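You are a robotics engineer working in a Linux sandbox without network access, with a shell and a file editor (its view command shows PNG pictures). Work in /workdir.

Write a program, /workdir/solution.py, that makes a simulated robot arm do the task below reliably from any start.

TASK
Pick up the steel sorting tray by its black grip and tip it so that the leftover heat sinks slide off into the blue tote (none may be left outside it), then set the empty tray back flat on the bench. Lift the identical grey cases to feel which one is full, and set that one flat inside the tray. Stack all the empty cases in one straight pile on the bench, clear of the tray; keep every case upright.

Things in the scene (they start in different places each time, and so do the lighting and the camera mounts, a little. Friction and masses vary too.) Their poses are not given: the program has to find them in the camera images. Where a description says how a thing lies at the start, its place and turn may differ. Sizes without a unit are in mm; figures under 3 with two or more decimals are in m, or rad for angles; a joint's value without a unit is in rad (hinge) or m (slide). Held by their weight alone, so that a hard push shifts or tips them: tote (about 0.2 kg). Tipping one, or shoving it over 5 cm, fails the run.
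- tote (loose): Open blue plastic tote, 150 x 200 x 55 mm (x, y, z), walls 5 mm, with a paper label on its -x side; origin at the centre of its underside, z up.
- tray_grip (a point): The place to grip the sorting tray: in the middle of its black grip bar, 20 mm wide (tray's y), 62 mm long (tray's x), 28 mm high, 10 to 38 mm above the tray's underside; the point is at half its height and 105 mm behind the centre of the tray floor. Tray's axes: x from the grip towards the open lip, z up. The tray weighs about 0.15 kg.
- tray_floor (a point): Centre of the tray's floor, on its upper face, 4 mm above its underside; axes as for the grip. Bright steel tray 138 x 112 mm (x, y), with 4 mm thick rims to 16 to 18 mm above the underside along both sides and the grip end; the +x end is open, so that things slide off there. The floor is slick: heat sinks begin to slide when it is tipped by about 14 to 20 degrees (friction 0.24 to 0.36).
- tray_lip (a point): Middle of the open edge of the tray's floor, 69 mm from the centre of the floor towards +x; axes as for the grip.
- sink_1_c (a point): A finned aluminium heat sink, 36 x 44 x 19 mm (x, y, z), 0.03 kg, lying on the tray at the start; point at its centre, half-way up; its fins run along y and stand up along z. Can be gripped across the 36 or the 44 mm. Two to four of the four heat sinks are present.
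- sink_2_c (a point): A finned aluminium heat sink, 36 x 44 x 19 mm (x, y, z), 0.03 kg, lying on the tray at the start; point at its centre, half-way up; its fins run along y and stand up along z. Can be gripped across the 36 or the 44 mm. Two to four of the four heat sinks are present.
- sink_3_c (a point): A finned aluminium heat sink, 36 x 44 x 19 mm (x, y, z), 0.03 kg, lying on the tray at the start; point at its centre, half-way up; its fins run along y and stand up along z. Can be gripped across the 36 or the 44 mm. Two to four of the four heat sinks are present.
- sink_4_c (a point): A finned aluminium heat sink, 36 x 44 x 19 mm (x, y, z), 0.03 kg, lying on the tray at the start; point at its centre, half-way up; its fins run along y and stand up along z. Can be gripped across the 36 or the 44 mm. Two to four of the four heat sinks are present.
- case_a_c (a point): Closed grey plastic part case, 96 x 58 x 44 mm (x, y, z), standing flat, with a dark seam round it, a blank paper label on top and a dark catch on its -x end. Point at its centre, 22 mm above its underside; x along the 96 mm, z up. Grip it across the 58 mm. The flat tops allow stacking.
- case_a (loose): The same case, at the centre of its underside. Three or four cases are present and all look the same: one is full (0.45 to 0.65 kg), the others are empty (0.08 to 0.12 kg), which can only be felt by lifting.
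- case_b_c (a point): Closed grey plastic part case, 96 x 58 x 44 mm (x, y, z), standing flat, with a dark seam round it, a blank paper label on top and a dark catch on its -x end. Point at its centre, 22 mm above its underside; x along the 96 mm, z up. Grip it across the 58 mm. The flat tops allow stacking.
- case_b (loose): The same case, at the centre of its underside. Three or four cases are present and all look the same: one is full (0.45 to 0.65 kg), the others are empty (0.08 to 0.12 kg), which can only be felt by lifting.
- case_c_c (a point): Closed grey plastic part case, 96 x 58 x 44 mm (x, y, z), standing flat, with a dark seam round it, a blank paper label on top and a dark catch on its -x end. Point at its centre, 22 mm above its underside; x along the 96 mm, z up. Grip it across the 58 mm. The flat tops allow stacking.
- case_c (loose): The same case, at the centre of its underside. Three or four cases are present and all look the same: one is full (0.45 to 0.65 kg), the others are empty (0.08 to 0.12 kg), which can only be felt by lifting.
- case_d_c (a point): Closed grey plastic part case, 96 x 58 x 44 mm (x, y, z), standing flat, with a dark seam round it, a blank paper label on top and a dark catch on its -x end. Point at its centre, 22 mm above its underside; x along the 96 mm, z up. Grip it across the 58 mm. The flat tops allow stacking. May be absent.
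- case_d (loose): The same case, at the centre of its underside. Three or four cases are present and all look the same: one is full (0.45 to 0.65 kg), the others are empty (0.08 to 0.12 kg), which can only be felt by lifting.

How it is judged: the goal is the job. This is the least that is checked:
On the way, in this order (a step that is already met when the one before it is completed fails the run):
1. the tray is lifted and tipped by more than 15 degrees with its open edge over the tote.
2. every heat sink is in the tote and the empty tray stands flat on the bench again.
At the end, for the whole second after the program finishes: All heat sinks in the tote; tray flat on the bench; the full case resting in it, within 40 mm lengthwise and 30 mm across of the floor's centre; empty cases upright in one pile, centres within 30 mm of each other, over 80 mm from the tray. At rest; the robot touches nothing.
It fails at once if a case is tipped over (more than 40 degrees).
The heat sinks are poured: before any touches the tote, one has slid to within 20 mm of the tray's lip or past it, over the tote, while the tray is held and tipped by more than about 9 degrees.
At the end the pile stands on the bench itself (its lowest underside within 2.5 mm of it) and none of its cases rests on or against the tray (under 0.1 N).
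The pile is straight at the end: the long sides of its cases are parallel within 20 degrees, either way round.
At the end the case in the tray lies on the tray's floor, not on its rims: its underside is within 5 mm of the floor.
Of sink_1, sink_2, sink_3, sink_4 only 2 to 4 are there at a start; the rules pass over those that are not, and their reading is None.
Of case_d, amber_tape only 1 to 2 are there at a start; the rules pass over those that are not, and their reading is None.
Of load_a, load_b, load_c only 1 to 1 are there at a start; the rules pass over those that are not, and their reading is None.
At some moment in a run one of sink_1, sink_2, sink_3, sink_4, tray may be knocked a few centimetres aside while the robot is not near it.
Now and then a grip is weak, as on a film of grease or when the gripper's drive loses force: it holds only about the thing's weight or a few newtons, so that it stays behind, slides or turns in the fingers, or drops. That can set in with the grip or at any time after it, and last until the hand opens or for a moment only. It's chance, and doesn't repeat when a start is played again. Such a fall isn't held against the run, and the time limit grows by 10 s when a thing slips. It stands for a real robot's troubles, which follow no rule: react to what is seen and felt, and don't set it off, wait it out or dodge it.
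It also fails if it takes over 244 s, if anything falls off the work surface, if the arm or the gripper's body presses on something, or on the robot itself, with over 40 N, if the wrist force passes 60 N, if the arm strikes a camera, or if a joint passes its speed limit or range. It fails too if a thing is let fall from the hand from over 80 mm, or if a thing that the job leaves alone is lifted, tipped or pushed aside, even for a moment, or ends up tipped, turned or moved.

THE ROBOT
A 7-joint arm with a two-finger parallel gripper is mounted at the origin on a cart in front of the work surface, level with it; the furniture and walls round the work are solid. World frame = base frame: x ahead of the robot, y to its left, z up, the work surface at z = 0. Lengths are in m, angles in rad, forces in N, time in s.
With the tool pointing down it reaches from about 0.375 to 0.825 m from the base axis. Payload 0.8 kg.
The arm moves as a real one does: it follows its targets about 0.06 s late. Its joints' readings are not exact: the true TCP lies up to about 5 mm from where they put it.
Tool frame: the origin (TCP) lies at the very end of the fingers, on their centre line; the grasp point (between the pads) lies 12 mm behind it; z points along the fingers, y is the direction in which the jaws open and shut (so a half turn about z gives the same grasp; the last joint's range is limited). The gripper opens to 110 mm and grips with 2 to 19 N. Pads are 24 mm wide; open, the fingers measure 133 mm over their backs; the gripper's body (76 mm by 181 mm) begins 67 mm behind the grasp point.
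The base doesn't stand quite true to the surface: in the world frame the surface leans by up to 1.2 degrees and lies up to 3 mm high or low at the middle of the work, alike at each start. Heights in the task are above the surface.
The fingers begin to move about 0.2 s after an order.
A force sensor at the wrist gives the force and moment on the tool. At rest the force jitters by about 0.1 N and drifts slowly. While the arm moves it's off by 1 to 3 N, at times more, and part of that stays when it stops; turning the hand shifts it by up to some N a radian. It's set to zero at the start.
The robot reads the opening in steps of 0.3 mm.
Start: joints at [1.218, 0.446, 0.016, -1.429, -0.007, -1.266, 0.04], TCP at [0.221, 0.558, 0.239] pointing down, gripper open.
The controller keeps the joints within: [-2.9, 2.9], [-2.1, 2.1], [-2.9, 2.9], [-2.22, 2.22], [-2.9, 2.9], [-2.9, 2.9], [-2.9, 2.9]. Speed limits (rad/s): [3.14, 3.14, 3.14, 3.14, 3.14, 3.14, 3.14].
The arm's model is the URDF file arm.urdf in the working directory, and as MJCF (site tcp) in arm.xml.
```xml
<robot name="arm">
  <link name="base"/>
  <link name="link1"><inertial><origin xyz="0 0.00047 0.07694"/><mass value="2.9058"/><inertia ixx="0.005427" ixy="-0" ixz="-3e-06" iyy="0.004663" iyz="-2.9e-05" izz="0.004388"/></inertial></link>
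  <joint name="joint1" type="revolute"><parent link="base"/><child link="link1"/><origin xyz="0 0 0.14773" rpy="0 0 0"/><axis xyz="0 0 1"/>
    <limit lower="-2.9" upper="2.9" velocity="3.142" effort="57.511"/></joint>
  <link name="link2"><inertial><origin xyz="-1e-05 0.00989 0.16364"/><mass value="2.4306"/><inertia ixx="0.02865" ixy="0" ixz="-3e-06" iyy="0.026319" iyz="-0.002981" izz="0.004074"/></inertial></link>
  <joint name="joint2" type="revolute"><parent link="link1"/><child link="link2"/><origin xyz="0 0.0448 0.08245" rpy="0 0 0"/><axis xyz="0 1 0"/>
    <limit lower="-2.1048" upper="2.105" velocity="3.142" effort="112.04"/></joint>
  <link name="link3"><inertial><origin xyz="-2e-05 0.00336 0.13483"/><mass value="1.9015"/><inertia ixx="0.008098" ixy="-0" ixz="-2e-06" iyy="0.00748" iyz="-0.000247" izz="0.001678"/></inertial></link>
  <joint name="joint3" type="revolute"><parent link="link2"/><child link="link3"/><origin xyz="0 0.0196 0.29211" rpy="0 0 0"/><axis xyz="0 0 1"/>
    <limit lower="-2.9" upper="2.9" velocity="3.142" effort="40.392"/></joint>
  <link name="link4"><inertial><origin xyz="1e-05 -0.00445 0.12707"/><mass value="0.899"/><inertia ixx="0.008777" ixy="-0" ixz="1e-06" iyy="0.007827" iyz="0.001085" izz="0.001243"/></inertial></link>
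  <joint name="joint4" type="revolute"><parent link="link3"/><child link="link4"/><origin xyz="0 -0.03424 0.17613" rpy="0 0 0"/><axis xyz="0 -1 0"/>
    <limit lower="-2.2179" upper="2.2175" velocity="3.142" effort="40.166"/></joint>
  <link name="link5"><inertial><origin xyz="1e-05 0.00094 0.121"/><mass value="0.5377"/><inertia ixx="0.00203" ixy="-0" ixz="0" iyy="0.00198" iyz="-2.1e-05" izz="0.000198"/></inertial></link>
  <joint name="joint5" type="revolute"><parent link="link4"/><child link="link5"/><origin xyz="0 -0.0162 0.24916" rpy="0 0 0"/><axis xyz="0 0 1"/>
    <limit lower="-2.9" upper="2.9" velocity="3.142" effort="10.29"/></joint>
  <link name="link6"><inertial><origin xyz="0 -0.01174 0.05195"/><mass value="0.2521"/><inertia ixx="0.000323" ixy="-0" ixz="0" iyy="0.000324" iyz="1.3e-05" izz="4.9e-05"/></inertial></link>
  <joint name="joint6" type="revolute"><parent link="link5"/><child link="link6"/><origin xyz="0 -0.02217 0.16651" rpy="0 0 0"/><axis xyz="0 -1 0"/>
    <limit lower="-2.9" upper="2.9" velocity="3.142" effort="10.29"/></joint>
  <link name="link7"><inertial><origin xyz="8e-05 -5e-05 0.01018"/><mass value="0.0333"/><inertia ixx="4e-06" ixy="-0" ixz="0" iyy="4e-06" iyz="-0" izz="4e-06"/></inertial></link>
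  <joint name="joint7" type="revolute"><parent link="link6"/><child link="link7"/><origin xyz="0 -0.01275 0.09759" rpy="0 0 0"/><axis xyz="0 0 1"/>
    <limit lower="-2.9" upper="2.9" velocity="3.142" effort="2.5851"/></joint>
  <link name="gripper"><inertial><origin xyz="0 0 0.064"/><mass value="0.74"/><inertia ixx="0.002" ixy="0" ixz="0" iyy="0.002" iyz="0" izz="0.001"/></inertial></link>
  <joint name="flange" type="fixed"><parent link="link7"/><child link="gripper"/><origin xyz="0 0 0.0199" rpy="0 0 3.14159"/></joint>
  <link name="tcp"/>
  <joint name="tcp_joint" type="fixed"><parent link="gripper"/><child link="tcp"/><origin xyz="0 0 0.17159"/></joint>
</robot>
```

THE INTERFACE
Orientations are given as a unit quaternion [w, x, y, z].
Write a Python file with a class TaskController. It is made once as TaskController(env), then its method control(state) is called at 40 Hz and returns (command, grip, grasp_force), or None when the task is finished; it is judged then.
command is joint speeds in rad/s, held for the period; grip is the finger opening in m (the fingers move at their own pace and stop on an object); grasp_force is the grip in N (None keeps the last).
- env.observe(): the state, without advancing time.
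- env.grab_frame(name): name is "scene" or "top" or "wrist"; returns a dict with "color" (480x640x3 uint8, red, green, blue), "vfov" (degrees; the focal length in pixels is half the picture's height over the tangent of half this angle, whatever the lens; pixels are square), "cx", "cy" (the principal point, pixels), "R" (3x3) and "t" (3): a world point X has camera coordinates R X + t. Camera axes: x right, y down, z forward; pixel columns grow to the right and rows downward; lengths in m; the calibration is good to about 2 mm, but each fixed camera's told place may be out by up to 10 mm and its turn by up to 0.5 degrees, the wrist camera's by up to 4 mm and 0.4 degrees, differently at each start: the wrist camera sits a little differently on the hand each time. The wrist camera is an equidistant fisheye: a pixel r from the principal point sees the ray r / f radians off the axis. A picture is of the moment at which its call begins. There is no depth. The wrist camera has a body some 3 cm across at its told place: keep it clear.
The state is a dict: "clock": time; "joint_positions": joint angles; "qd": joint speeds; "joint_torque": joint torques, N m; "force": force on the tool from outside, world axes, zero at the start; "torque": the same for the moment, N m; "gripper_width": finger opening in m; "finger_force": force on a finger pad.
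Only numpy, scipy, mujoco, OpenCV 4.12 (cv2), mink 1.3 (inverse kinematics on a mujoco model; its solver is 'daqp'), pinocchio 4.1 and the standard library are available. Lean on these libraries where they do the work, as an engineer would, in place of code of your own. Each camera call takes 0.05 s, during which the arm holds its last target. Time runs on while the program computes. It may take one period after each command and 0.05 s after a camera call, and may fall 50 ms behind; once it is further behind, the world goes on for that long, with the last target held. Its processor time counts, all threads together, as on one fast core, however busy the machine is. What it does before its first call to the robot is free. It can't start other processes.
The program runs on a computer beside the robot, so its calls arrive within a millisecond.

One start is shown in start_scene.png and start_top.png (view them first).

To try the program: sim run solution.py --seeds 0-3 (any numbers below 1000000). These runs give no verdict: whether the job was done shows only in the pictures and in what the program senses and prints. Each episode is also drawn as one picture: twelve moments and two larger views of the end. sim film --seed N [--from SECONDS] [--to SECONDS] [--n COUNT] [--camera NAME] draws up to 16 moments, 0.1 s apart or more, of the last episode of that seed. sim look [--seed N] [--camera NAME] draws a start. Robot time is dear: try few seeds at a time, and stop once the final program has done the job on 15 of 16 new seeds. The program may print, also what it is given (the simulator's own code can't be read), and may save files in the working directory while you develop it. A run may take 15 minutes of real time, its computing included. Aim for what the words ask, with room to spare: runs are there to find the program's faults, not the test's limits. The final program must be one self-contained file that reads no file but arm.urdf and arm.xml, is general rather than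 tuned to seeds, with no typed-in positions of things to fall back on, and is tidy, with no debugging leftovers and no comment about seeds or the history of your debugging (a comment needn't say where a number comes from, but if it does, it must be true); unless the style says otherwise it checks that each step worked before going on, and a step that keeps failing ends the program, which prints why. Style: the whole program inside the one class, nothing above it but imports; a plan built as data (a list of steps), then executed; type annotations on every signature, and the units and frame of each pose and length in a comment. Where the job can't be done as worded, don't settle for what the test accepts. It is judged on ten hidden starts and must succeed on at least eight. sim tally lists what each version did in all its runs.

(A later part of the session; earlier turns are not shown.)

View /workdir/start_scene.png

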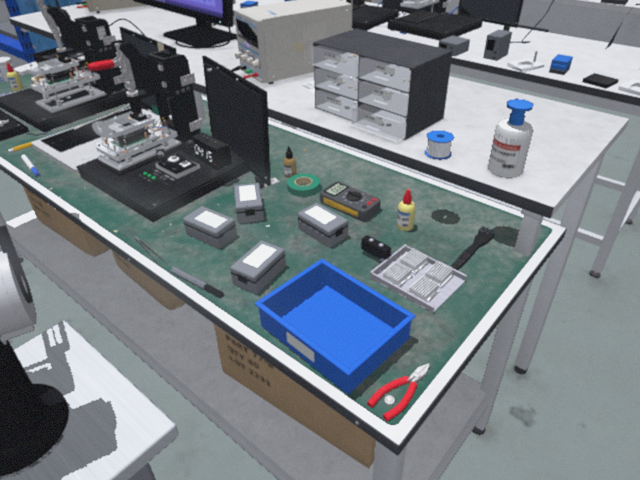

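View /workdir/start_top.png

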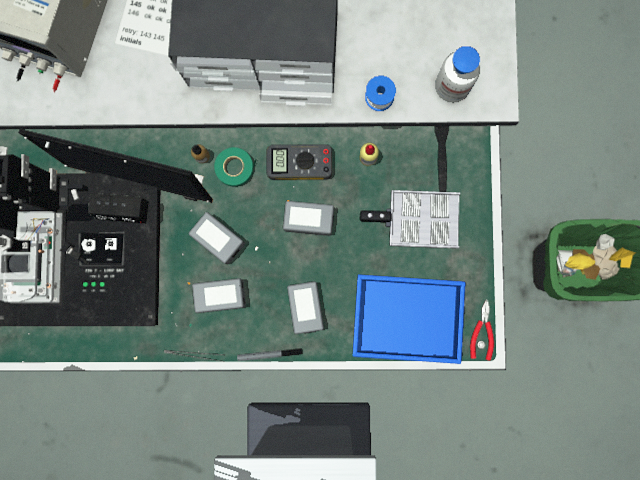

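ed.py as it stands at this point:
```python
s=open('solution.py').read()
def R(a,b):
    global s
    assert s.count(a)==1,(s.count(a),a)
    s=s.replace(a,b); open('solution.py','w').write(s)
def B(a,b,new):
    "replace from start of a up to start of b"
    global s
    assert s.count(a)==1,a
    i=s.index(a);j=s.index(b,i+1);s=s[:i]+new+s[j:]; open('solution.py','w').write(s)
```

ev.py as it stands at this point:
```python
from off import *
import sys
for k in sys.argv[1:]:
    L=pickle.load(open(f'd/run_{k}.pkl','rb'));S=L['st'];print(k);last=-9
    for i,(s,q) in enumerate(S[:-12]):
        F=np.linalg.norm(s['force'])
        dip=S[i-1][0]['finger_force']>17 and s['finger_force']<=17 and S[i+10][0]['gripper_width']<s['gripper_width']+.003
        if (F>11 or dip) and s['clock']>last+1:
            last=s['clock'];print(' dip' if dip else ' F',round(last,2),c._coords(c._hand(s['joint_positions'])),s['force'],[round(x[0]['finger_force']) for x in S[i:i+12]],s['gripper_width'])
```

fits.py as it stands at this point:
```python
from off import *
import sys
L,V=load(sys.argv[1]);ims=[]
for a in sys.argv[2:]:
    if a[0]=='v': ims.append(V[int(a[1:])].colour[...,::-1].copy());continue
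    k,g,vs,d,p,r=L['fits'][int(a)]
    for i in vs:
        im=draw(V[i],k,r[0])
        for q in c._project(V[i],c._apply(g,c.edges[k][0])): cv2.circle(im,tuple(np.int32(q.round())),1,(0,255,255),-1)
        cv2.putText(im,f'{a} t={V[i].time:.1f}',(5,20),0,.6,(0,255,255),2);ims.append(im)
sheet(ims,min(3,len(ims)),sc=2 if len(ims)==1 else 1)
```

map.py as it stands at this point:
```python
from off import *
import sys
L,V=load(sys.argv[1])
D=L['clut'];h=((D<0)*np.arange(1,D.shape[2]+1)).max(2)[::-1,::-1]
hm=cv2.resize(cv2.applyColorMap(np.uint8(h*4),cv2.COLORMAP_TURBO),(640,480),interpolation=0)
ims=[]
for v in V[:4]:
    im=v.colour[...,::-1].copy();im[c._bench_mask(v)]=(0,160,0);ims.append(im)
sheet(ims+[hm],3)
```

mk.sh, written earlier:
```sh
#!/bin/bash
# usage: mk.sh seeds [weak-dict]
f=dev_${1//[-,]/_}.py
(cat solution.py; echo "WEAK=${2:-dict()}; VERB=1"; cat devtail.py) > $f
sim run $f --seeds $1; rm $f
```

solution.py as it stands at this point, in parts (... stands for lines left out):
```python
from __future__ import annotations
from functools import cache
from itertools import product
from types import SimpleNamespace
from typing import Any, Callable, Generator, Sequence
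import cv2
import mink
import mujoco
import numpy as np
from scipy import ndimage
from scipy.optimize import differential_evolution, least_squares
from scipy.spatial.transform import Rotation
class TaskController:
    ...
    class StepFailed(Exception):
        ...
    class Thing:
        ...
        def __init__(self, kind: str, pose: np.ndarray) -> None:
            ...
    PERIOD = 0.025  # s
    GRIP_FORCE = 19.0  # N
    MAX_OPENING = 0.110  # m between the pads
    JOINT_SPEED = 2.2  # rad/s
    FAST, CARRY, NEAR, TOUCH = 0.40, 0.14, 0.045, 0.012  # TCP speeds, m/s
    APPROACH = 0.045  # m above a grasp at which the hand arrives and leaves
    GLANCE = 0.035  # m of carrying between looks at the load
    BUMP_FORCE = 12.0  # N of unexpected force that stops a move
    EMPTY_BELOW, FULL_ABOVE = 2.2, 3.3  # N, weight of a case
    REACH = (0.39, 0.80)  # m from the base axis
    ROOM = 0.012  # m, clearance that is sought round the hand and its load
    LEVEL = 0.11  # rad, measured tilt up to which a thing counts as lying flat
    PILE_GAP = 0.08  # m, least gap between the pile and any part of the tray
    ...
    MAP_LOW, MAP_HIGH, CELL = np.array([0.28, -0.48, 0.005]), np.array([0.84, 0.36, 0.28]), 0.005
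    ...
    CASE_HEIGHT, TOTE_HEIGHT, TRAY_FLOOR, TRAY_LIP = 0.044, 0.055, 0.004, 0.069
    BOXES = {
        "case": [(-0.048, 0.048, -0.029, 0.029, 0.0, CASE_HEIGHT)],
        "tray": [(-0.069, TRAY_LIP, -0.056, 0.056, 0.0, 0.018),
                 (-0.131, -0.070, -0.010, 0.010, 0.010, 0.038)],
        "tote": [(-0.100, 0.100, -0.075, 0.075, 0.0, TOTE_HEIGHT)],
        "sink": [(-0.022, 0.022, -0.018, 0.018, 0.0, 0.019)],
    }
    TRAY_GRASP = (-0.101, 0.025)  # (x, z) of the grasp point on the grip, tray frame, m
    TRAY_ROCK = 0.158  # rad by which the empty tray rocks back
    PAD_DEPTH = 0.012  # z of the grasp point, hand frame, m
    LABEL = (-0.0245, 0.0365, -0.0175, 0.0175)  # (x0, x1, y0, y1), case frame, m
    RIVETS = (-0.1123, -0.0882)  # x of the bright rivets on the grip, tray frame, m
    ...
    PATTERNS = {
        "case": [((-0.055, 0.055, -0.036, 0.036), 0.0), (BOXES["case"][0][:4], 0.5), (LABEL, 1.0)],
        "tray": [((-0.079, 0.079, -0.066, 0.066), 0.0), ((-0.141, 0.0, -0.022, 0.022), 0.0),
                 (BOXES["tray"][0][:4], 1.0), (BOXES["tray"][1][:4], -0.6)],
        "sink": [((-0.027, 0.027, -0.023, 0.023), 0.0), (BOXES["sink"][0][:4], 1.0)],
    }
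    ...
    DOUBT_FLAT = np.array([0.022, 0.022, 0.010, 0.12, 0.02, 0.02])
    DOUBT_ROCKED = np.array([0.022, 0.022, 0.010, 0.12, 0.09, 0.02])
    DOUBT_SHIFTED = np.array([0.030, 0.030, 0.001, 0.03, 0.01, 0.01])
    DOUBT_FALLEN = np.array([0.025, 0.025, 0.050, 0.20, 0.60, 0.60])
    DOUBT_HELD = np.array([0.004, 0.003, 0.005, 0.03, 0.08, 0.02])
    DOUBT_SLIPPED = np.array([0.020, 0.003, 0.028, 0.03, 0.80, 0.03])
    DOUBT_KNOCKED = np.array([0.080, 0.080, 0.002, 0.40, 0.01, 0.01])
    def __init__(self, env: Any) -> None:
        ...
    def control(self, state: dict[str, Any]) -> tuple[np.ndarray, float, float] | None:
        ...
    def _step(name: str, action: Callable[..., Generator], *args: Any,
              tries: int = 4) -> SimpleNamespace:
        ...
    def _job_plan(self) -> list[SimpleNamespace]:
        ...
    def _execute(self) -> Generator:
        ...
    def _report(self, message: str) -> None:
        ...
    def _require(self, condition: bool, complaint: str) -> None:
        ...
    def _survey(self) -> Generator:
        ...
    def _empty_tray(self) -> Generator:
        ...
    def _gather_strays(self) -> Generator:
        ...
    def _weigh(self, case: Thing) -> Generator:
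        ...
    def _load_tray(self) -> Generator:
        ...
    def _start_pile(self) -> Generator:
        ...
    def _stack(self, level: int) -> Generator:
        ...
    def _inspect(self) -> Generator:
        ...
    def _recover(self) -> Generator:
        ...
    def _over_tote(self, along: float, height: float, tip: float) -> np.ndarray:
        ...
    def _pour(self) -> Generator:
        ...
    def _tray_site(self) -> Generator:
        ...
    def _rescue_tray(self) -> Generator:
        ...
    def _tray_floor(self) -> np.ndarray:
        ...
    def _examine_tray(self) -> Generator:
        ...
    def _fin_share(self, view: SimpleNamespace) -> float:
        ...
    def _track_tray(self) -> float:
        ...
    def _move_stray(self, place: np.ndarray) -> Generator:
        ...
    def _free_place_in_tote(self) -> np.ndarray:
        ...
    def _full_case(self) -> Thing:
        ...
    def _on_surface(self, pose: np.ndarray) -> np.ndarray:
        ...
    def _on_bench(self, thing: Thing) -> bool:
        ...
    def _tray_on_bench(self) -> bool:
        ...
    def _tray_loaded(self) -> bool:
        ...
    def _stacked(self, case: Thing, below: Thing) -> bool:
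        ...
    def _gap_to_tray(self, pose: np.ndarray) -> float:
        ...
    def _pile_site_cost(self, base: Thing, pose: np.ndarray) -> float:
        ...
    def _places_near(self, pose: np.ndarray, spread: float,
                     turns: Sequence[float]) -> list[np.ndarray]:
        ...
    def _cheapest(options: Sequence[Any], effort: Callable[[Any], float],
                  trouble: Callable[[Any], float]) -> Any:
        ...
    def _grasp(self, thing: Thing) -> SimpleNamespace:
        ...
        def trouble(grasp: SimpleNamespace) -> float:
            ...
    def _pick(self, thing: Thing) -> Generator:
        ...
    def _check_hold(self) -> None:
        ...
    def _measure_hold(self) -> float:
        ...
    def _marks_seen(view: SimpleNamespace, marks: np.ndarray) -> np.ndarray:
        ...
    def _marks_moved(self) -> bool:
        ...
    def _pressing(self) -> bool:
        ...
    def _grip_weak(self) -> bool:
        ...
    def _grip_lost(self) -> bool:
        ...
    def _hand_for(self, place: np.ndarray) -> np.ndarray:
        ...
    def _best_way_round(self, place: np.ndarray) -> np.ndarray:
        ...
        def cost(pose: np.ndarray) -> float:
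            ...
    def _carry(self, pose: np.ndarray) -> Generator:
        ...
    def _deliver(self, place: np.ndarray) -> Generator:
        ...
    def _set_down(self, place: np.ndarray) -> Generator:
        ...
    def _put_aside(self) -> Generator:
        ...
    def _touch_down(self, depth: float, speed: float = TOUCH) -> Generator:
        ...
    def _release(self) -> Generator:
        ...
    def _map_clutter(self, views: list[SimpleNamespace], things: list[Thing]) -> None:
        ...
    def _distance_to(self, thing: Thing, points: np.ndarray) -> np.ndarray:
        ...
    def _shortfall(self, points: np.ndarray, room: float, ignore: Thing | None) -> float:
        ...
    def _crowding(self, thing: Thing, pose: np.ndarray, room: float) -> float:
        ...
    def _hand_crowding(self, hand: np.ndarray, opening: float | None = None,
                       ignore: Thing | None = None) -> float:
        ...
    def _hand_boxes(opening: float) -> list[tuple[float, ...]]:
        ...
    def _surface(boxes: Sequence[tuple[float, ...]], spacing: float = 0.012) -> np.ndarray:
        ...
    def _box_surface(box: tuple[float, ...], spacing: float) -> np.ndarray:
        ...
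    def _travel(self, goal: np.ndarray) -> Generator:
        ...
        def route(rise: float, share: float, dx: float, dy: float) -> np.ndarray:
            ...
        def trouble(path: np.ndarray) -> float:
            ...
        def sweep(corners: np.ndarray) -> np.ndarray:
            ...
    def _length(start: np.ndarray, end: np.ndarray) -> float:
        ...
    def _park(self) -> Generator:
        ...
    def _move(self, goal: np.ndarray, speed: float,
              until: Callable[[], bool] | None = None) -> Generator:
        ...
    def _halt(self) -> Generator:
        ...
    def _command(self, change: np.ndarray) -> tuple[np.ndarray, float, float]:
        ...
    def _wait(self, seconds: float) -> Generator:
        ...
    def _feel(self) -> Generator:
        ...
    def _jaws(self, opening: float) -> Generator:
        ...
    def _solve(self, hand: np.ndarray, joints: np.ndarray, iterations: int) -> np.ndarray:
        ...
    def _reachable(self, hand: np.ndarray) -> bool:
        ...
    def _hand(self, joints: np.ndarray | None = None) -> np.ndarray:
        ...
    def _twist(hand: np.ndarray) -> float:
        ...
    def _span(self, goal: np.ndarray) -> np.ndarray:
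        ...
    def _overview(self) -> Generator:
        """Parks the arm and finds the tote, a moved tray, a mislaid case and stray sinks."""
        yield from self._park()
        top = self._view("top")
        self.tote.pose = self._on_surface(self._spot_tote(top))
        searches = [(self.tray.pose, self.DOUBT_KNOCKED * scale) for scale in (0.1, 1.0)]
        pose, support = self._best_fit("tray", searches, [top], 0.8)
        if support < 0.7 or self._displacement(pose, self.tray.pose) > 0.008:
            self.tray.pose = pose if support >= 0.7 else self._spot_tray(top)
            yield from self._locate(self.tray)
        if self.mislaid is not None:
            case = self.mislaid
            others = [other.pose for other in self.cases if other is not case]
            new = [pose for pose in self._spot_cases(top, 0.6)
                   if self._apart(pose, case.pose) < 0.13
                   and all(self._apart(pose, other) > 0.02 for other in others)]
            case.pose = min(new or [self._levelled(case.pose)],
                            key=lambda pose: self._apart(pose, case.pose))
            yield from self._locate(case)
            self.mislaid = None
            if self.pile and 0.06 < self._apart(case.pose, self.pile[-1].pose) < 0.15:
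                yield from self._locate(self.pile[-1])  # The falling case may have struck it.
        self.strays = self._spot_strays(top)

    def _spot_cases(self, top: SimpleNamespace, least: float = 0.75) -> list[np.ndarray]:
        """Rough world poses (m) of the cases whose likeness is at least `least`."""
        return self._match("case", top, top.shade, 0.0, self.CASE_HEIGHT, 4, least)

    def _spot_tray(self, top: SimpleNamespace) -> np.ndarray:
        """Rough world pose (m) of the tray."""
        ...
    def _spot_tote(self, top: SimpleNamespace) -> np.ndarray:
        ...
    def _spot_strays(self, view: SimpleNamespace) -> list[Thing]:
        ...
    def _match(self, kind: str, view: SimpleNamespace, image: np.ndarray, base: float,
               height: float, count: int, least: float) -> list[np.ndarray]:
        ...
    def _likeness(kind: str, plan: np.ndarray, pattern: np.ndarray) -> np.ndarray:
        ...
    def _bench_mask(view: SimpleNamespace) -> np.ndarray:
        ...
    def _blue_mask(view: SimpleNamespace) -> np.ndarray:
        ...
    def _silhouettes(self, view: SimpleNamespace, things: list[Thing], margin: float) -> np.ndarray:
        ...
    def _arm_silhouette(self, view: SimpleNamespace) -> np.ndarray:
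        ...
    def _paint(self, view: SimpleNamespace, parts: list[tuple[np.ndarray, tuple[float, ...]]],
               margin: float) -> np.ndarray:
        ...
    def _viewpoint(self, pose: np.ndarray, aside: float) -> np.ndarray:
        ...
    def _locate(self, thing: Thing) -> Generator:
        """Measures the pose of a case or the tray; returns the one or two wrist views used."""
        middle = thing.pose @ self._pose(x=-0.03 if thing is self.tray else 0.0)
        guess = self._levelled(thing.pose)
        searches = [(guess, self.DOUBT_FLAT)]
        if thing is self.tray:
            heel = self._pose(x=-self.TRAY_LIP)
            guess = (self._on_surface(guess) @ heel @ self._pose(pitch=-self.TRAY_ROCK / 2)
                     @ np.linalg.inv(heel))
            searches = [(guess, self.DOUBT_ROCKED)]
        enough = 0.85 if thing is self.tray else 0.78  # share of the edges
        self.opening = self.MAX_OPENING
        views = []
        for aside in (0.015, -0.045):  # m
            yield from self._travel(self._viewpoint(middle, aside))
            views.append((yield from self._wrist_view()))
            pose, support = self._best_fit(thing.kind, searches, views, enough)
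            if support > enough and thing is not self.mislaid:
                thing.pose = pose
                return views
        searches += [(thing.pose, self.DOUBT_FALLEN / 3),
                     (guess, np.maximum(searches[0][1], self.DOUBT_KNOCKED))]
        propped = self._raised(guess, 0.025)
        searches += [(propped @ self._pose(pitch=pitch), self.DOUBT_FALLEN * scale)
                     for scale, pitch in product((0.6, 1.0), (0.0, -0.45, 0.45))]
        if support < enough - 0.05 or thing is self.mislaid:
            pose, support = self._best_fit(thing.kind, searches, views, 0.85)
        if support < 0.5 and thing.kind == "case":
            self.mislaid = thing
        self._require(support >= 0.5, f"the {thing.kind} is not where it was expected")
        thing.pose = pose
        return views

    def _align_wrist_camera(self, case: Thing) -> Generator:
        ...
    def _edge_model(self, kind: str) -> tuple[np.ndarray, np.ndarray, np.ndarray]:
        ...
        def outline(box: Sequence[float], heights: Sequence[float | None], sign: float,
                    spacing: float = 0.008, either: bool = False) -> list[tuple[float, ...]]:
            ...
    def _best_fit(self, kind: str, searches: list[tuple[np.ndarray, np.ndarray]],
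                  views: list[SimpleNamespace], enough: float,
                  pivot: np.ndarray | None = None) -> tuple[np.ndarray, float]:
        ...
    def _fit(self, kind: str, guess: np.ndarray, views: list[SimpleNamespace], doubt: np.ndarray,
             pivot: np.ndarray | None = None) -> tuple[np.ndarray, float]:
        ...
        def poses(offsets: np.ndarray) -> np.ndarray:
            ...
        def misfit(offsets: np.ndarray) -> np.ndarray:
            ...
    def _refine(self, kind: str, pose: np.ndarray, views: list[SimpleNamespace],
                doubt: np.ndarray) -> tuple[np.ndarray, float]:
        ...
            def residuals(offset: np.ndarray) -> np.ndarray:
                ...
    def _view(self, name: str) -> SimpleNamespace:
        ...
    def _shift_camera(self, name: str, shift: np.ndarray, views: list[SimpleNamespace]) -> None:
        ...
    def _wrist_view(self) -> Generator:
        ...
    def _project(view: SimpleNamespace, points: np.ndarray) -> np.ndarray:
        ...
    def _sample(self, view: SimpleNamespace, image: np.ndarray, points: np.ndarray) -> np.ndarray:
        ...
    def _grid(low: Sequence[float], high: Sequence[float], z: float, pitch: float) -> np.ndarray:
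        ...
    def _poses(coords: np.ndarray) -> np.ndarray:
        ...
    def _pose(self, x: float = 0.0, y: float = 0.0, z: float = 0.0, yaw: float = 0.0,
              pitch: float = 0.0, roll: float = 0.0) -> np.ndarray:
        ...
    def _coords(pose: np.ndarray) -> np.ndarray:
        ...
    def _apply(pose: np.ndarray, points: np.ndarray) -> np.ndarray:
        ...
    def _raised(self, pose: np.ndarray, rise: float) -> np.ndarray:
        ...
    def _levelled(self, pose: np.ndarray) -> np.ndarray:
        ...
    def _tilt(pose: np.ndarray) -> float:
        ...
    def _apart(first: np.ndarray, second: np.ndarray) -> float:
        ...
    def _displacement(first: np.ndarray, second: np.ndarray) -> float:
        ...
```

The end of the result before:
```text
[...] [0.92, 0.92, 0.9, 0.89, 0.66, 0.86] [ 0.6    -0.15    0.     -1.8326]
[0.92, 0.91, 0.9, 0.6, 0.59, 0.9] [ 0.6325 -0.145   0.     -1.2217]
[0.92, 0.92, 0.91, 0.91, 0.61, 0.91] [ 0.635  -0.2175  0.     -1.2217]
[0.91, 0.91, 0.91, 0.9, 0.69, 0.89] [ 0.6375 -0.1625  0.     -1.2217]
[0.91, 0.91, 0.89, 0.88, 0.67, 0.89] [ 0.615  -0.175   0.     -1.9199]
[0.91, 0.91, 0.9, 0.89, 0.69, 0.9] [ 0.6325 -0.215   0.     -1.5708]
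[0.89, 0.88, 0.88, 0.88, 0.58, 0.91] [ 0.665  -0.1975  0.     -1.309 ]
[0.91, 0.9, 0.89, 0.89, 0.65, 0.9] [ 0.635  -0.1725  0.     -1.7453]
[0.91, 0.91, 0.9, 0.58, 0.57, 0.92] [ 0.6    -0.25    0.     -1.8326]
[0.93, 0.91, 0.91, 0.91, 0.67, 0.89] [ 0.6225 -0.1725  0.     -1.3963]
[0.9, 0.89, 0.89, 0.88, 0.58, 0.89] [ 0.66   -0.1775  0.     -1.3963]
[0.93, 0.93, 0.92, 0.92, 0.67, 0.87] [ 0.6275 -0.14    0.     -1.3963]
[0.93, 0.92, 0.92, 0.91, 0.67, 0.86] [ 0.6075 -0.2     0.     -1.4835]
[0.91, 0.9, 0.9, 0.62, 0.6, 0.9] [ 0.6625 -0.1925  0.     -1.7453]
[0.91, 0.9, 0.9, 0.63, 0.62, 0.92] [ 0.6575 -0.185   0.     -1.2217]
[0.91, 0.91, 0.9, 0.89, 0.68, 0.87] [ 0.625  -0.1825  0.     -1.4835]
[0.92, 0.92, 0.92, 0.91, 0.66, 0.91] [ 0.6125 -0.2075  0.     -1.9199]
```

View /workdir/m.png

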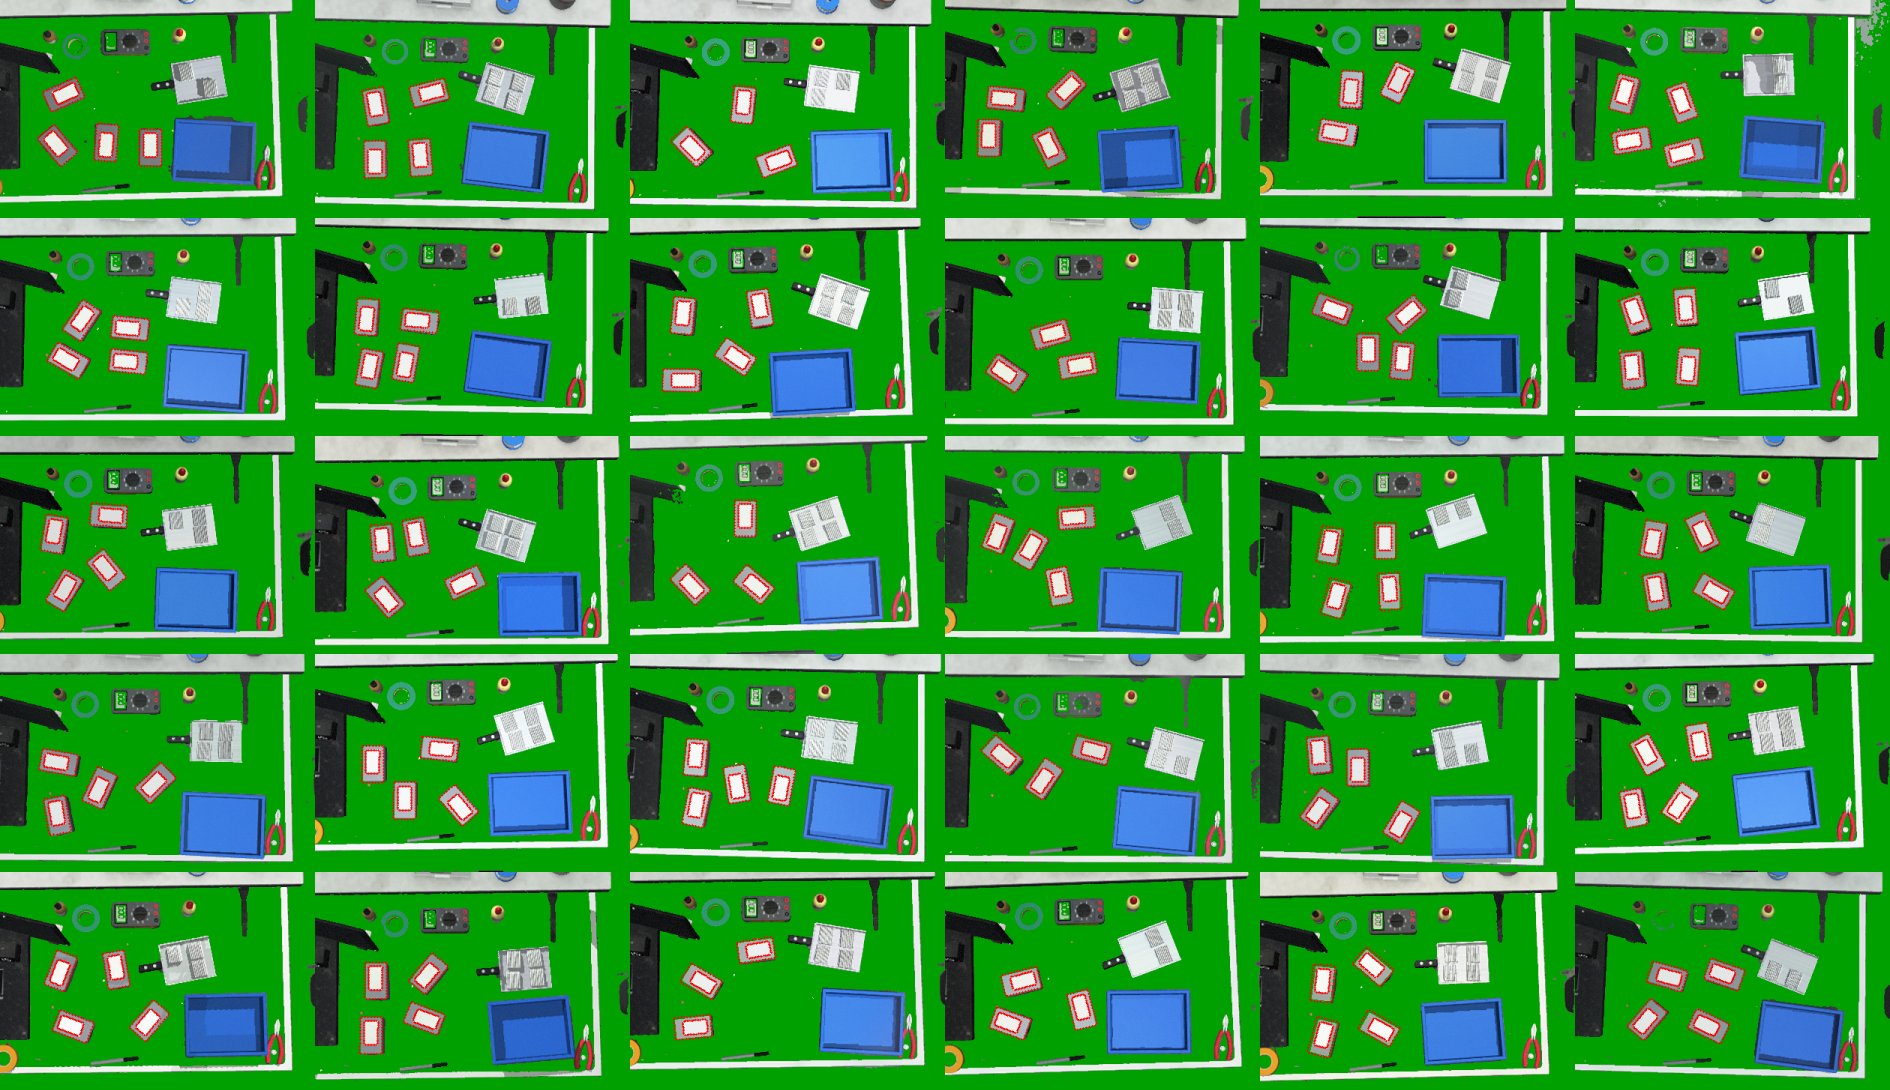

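```bash
cd /workdir; python - <<'E'
from ed import *
R("least: float = 0.75","least: float = 0.79")
R("self._spot_cases(top, 0.6)","self._spot_cases(top, 0.7)")
R("of the cases whose likeness is at least `least`.","of the cases with a likeness above `least`, best first.")
R('''            case.pose = min(new or [self._levelled(case.pose)],
                            key=lambda pose: self._apart(pose, case.pose))
''','''            case.pose = new[0] if new else self._levelled(case.pose)
''')
R('''        propped = self._raised(guess, 0.025)
''','''        propped = self._raised(self._on_surface(guess), 0.035)
''')
E
cat > ends.py <<'E'
import cv2,numpy as np,glob,os,sys
n=int(sys.argv[1]);fs=sorted(glob.glob('pics/film_*'),key=os.path.getmtime)[-n:];ims=[]
for f in sorted(fs):
    im=cv2.imread(f)[770:1060,670:1130].copy();cv2.putText(im,f.split('_')[-1][:-4],(5,280),0,.8,(0,255,255),2);ims.append(im)
ims+=[ims[0]*0]*(-n%2)
cv2.imwrite('m.png',cv2.resize(np.vstack([np.hstack(ims[i:i+2]) for i in range(0,n,2)]),None,fx=1.6,fy=1.6,interpolation=cv2.INTER_CUBIC))
E
rm d/run_*; ./mk.sh 30,35,38,41 | tee o4; K=$(awk '$1=="key"{print $2}' o4); python ev.py $K; for k in $K; do echo $k; grep -h -E 'pick|fins' d/log_$k.txt; done; python ends.py 4
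```

View /workdir/m.png

```text
seed 30: ran (125.83 s, 6.68 s of it while the program computed)
  peaks (forces smoothed over 0.04 s; joint_speed as a share of its limit): {'wrist_N': 9.82, 'joint_speed': 0.7}
  printed:
    key 795468
    [ 11.8 s] found the tray, the tote and 4 cases
    [ 45.4 s] the empty tray was set down flat, but has rocked back on to its grip
    [ 54.9 s] the case weighs 1.0 N: empty
    [ 64.0 s] the case weighs 0.9 N: empty
    [ 72.8 s] the case weighs 1.0 N: empty
    [ 83.0 s] the case weighs 6.2 N: full
    [123.6 s] job done
seed 35: ran (147.13 s, 9.13 s of it while the program computed)
  peaks (forces smoothed over 0.04 s; joint_speed as a share of its limit): {'wrist_N': 6.99, 'joint_speed': 0.7}
  printed:
    key 779695
    [ 12.0 s] found the tray, the tote and 4 cases
    [ 35.6 s] the empty tray was set down flat, but has rocked back on to its grip
    [ 47.4 s] the case weighs 1.1 N: empty
    [ 57.8 s] the case weighs 1.3 N: empty
    [ 66.7 s] the case weighs 1.2 N: empty
    [ 80.2 s] the case weighs 1.3 N: empty
    [ 81.6 s] 'weigh case 4' failed: the case slipped in the fingers
    [100.2 s] the case weighs 5.4 N: full
    [144.8 s] job done
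seed 38: ran (94.92 s, 6.64 s of it while the program computed)
  peaks (forces smoothed over 0.04 s; joint_speed as a share of its limit): {'wrist_N': 5.76, 'joint_speed': 0.7}
  printed:
    key 565542
    [ 11.7 s] found the tray, the tote and 4 cases
    [ 35.9 s] the empty tray was set down flat, but has rocked back on to its grip
    [ 45.2 s] the case weighs 4.4 N: full
    [ 92.8 s] job done
seed 41: ran (98.32 s, 6.47 s of it while the program computed)
  peaks (forces smoothed over 0.04 s; joint_speed as a share of its limit): {'wrist_N': 7.48, 'joint_speed': 0.7}
  printed:
    key 705718
    [ 11.8 s] found the tray, the tote and 3 cases
    [ 36.0 s] the empty tray was set down flat, but has rocked back on to its grip
    [ 45.8 s] the case weighs 1.6 N: empty
    [ 54.9 s] the case weighs 1.1 N: empty
    [ 65.5 s] the case weighs 5.2 N: full
    [ 96.1 s] job done
seed 30 drawn, picture: /workdir/pics/film_21_30.png
seed 35 drawn, picture: /workdir/pics/film_21_35.png
seed 38 drawn, picture: /workdir/pics/film_21_38.png
seed 41 drawn, picture: /workdir/pics/film_21_41.png
4 run
795468
779695
 dip 46.42 [ 0.6316  0.0097  0.0046 -1.4691 -0.2561 -0.023 ] [ 0.3607  0.6628 -0.384 ] [16, 14, 14, 14, 14, 13, 13, 13, 13, 13, 13, 19] 0.057936
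 dip 79.53 [ 0.5835  0.1744  0.0108  1.2208 -0.3862  0.0236] [-0.331   0.3659 -1.0975] [15, 14, 14, 14, 14, 14, 14, 14, 14, 14, 14, 14] 0.096016
565542
705718
795468
  14.4 fins 1.0
  14.4 pick tray [-0.101 -0.     0.013 -0.     0.    -0.   ] 0.048 cost 53.1
  45.4 fins 0.0
  50.4 pick case [ 0.0001  0.0001  0.014  -0.      0.0071 -0.0047] 0.08600000000000001 cost -0.9
  59.7 pick case [ 0.0004 -0.0001  0.014   0.0003  0.0276  0.0101] 0.07400000000000001 cost -0.5
  68.5 pick case [ 0.0002 -0.0001  0.014   0.0001  0.0124  0.0066] 0.07400000000000001 cost -0.5
  77.4 pick case [ 0.0087  0.0002  0.0146 -0.0039  0.2255 -0.0172] 0.08600000000000001 cost 0.5
  97.5 pick case [ 0.0003 -0.0001  0.014   0.0002  0.0219  0.0096] 0.07400000000000001 cost -0.3
 109.5 pick case [ 0.0001  0.0002  0.014  -0.0001  0.0054 -0.0169] 0.08600000000000001 cost -0.9
779695
  14.8 fins 1.0
  14.8 pick tray [-0.101 -0.     0.013 -0.     0.     0.   ] 0.048 cost -0.6
  35.6 fins 0.05
  40.8 pick case [ 0.0209 -0.0002  0.0145 -3.1386 -0.2416 -0.0123] 0.07400000000000001 cost 3.3
  53.6 pick case [-0.0001 -0.      0.014  -0.     -0.0075  0.0006] 0.08600000000000001 cost -1.0
  62.3 pick case [-0.      0.      0.014   0.     -0.0028 -0.003 ] 0.07400000000000001 cost -0.4
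  71.4 pick case [ 0.      0.0193  0.015  -1.5696 -0.3952 -0.0032] 0.11 cost 30.3
  89.3 pick case [-0.0002  0.0193  0.0149 -1.5775 -0.4007  0.0171] 0.11 cost 46.6
 115.8 pick case [-0.0003 -0.      0.014  -0.     -0.0182  0.0011] 0.08600000000000001 cost -1.0
 128.2 pick case [-0.0001  0.0148  0.0146 -1.5693  0.2643  0.0062] 0.11 cost 6.7
565542
  14.3 fins 1.0
  14.3 pick tray [-0.098   0.      0.0134 -0.     -0.25    0.    ] 0.048 cost 14.7
  35.9 fins 0.04
  40.8 pick case [-0.     -0.0001  0.014   3.1416  0.0006 -0.0053] 0.08600000000000001 cost -0.9
  59.7 pick case [-0.0002  0.0001  0.014  -3.1415  0.0175  0.0053] 0.08600000000000001 cost -1.0
  72.6 pick case [-0.0169 -0.0001  0.0164  3.1367  0.5818 -0.009 ] 0.08600000000000001 cost 4.1
705718
  14.5 fins 1.0
  14.5 pick tray [-0.1045 -0.      0.0135  0.      0.3     0.    ] 0.048 cost 3.5
  36.0 fins 0.1
  41.0 pick case [-0.003   0.0002  0.0144  3.1373 -0.2487  0.0172] 0.08600000000000001 cost -0.3
  50.5 pick case [-0.0002  0.0001  0.014  -3.1415  0.0121  0.0067] 0.08600000000000001 cost -0.9
  59.6 pick case [ 0.0072 -0.0001  0.015   0.0031  0.3916  0.0082] 0.08600000000000001 cost 0.9
  81.0 pick case [-0.003   0.0003  0.0144  3.1356 -0.2487  0.0242] 0.08600000000000001 cost -0.3
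```

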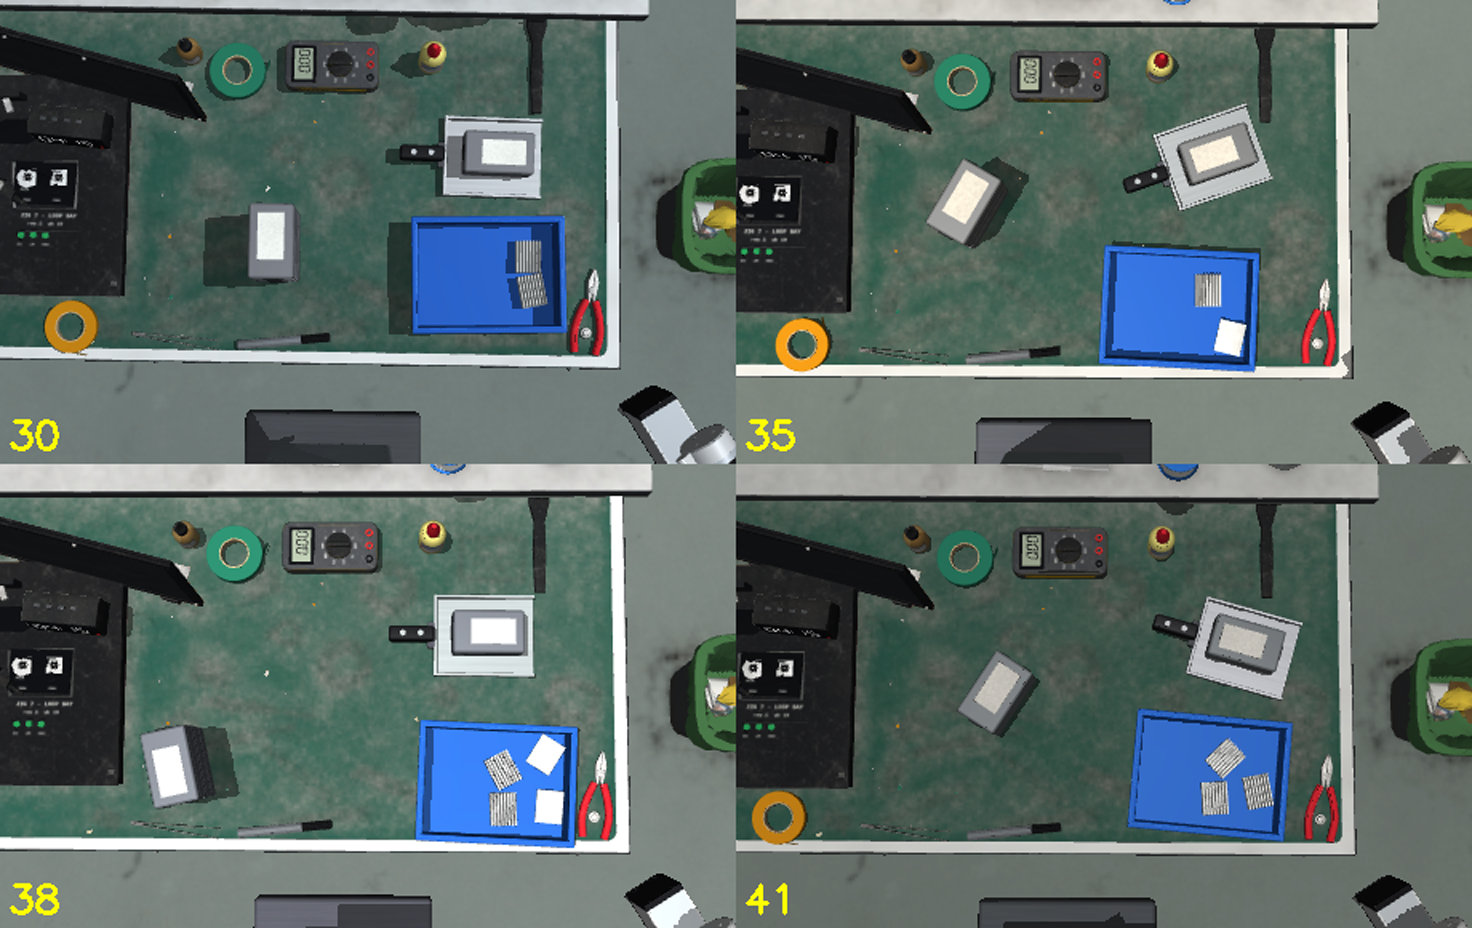

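```bash
cd /workdir; awk '$1>70 && $1<101' d/log_779695.txt | cut -c1-160; N=$(awk '$1>79 && $1<82 && $2=="fit"{print $3}' d/log_779695.txt | head -5); python fits.py 779695 $N; cp m.png m2.png; python map.py 779695; awk '$1>11 && $1<46' d/log_795468.txt | cut -c1-100 | grep -v hold
```

View /workdir/m2.png

View /workdir/m.png

```text
  71.4 fit 23 case [45] [ 0.5907  0.1918 -0.0092  2.8002 -0.0211  0.0101] sup 0.99 d [ 0.0002 -0.0003 -0.0035  0.008  -0.003  -0.0048] 0.12s
  71.4 pick case [ 0.      0.0193  0.015  -1.5696 -0.3952 -0.0032] 0.11 cost 30.3
  80.2 fit 24 case [46] [ 0.585   0.1981  0.0101  2.796  -0.1906 -0.02  ] sup 0.46 d [ 0.0076 -0.0036  0.     -0.0033 -0.1707 -0.0295] 0.14s
  80.2 hold 0.009648964875452852 [ 0.0153  0.0076 -0.0227  1.5003 -0.1589  0.371 ] load 1.26 w 0.096016 13.8105483725667
  80.2 ## the case weighs 1.3 N: empty
  80.2 fit 25 case [47] [ 0.5842  0.1988  0.0106  2.7876 -0.2262 -0.0276] sup 0.49 d [ 0.0011 -0.0004  0.0003 -0.0089 -0.0354 -0.0091] 0.11s
  80.2 hold 0.0016700904805237032 [ 0.0159  0.0086 -0.0223  1.4788 -0.1887  0.3655] load 1.26 w 0.096016 13.8105483725667
  81.6 fit 26 case [49] [ 0.5983  0.192  -0.0097  2.856  -0.0324 -0.0074] sup 0.96 d [-0.0038 -0.0007 -0.0102  0.0572 -0.0146 -0.017 ] 0.24s
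  81.6 hold 0.011511996699774596 [ 0.0128  0.007  -0.0326  1.5282 -0.2225  0.3388] load 1.26 w 0.09928 13.802697637365782
  81.6 ## 'weigh case 4' failed: the case slipped in the fingers
  82.1 release case [ 0.5955  0.191  -0.0111  2.8557 -0.0361 -0.0048] [ 1.8547 -1.1174  3.7517]
  89.3 fit 27 case [50] [ 0.5962  0.1907 -0.0091  2.8388 -0.003   0.0149] sup 0.96 d [-0.0007  0.0001  0.002  -0.0173  0.0157  0.0007] 0.13s
  89.3 pick case [-0.0002  0.0193  0.0149 -1.5775 -0.4007  0.0171] 0.11 cost 46.6
 100.2 fit 28 case [51] [ 0.5974  0.1925  0.0088  2.8474 -0.0154  0.009 ] sup 0.96 d [-0.0003 -0.0019 -0.0009  0.0085 -0.0137 -0.0054] 0.07s
 100.2 hold 0.0017289967417968705 [ 0.0134 -0.0004 -0.0229  1.5795 -0.0014  0.3954] load 5.36 w 0.096016 18.999143242836
 100.2 ## the case weighs 5.4 N: full
  11.8 fit 0 case [6] [ 0.4553 -0.0306 -0.0041 -0.0719 -0.0057  0.0013] sup 1.00 d [ 0.0047  0.0073 
  11.8 fit 1 case [7] [ 0.4563 -0.0286 -0.0016 -0.0766 -0.0188 -0.0125] sup 0.99 d [ 0.0055  0.0094 
  11.8 fit 2 case [8] [ 0.4565 -0.0275 -0.0033 -0.0713  0.0304 -0.0123] sup 0.94 d [ 0.0056  0.0105 
  11.8 fit 3 case [6, 7, 8] [ 0.4568 -0.0294 -0.0034 -0.0753  0.0036 -0.0057] sup 0.98 d [ 0.0005 -0
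  11.8 fit 4 case [1] [ 0.4663 -0.0259 -0.0041 -0.1032 -0.003   0.0086] sup 0.74 d [ 0.0093  0.0042 
  11.8 shift {'top': array([ 0.008 ,  0.0067, -0.0038]), 'scene': array([ 0.0035, -0.0055,  0.0078])
  11.8 ## found the tray, the tote and 4 cases
  14.4 fit 5 tray [9] [ 0.6429 -0.2074 -0.0078 -1.8356 -0.0087 -0.0216] sup 1.00 d [ 0.002   0.0018 
  14.4 fins 1.0
  14.4 pick tray [-0.101 -0.     0.013 -0.     0.    -0.   ] 0.048 cost 53.1
  24.8 fit 6 tray [10] [ 0.6432 -0.2066  0.0109 -1.8328 -0.0116 -0.0133] sup 0.73 d [-0.0008 -0.0004
  32.1 fit 7 tray [18] [ 0.4459 -0.1559  0.0732 -1.5403 -0.0521  0.0001] sup 0.71 d [ 0.0002 -0.0001
  32.8 fit 8 tray [20] [ 0.443  -0.1592  0.0643 -1.5431  0.1965  0.0007] sup 0.69 d [-0.      0.    
  34.8 fit 9 tray [22] [ 0.4463 -0.1465  0.0812 -1.5403  0.5652  0.0002] sup 0.68 d [-0.0002 -0.0001
  36.0 fit 10 tray [23] [ 0.446  -0.1338  0.1073 -1.5379  0.6232  0.0037] sup 0.62 d [ 0.      0.000
  37.3 strays 26 []
  40.5 fit 11 tray [33] [ 0.6118 -0.2343  0.0126 -1.5815 -0.0018 -0.023 ] sup 0.71 d [-0.0001  0.   
  42.6 release tray [ 0.6128 -0.2353 -0.0072 -1.5829 -0.0048 -0.0199] [-0.1304  0.3646  2.785 ]
  45.4 fit 12 tray [34] [ 0.6132 -0.2351  0.0037 -1.5819 -0.1529 -0.0205] sup 1.00 d [ 0.0004  0.000
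  45.4 fins 0.0
  45.4 ## the empty tray was set down flat, but has rocked back on to its grip
```

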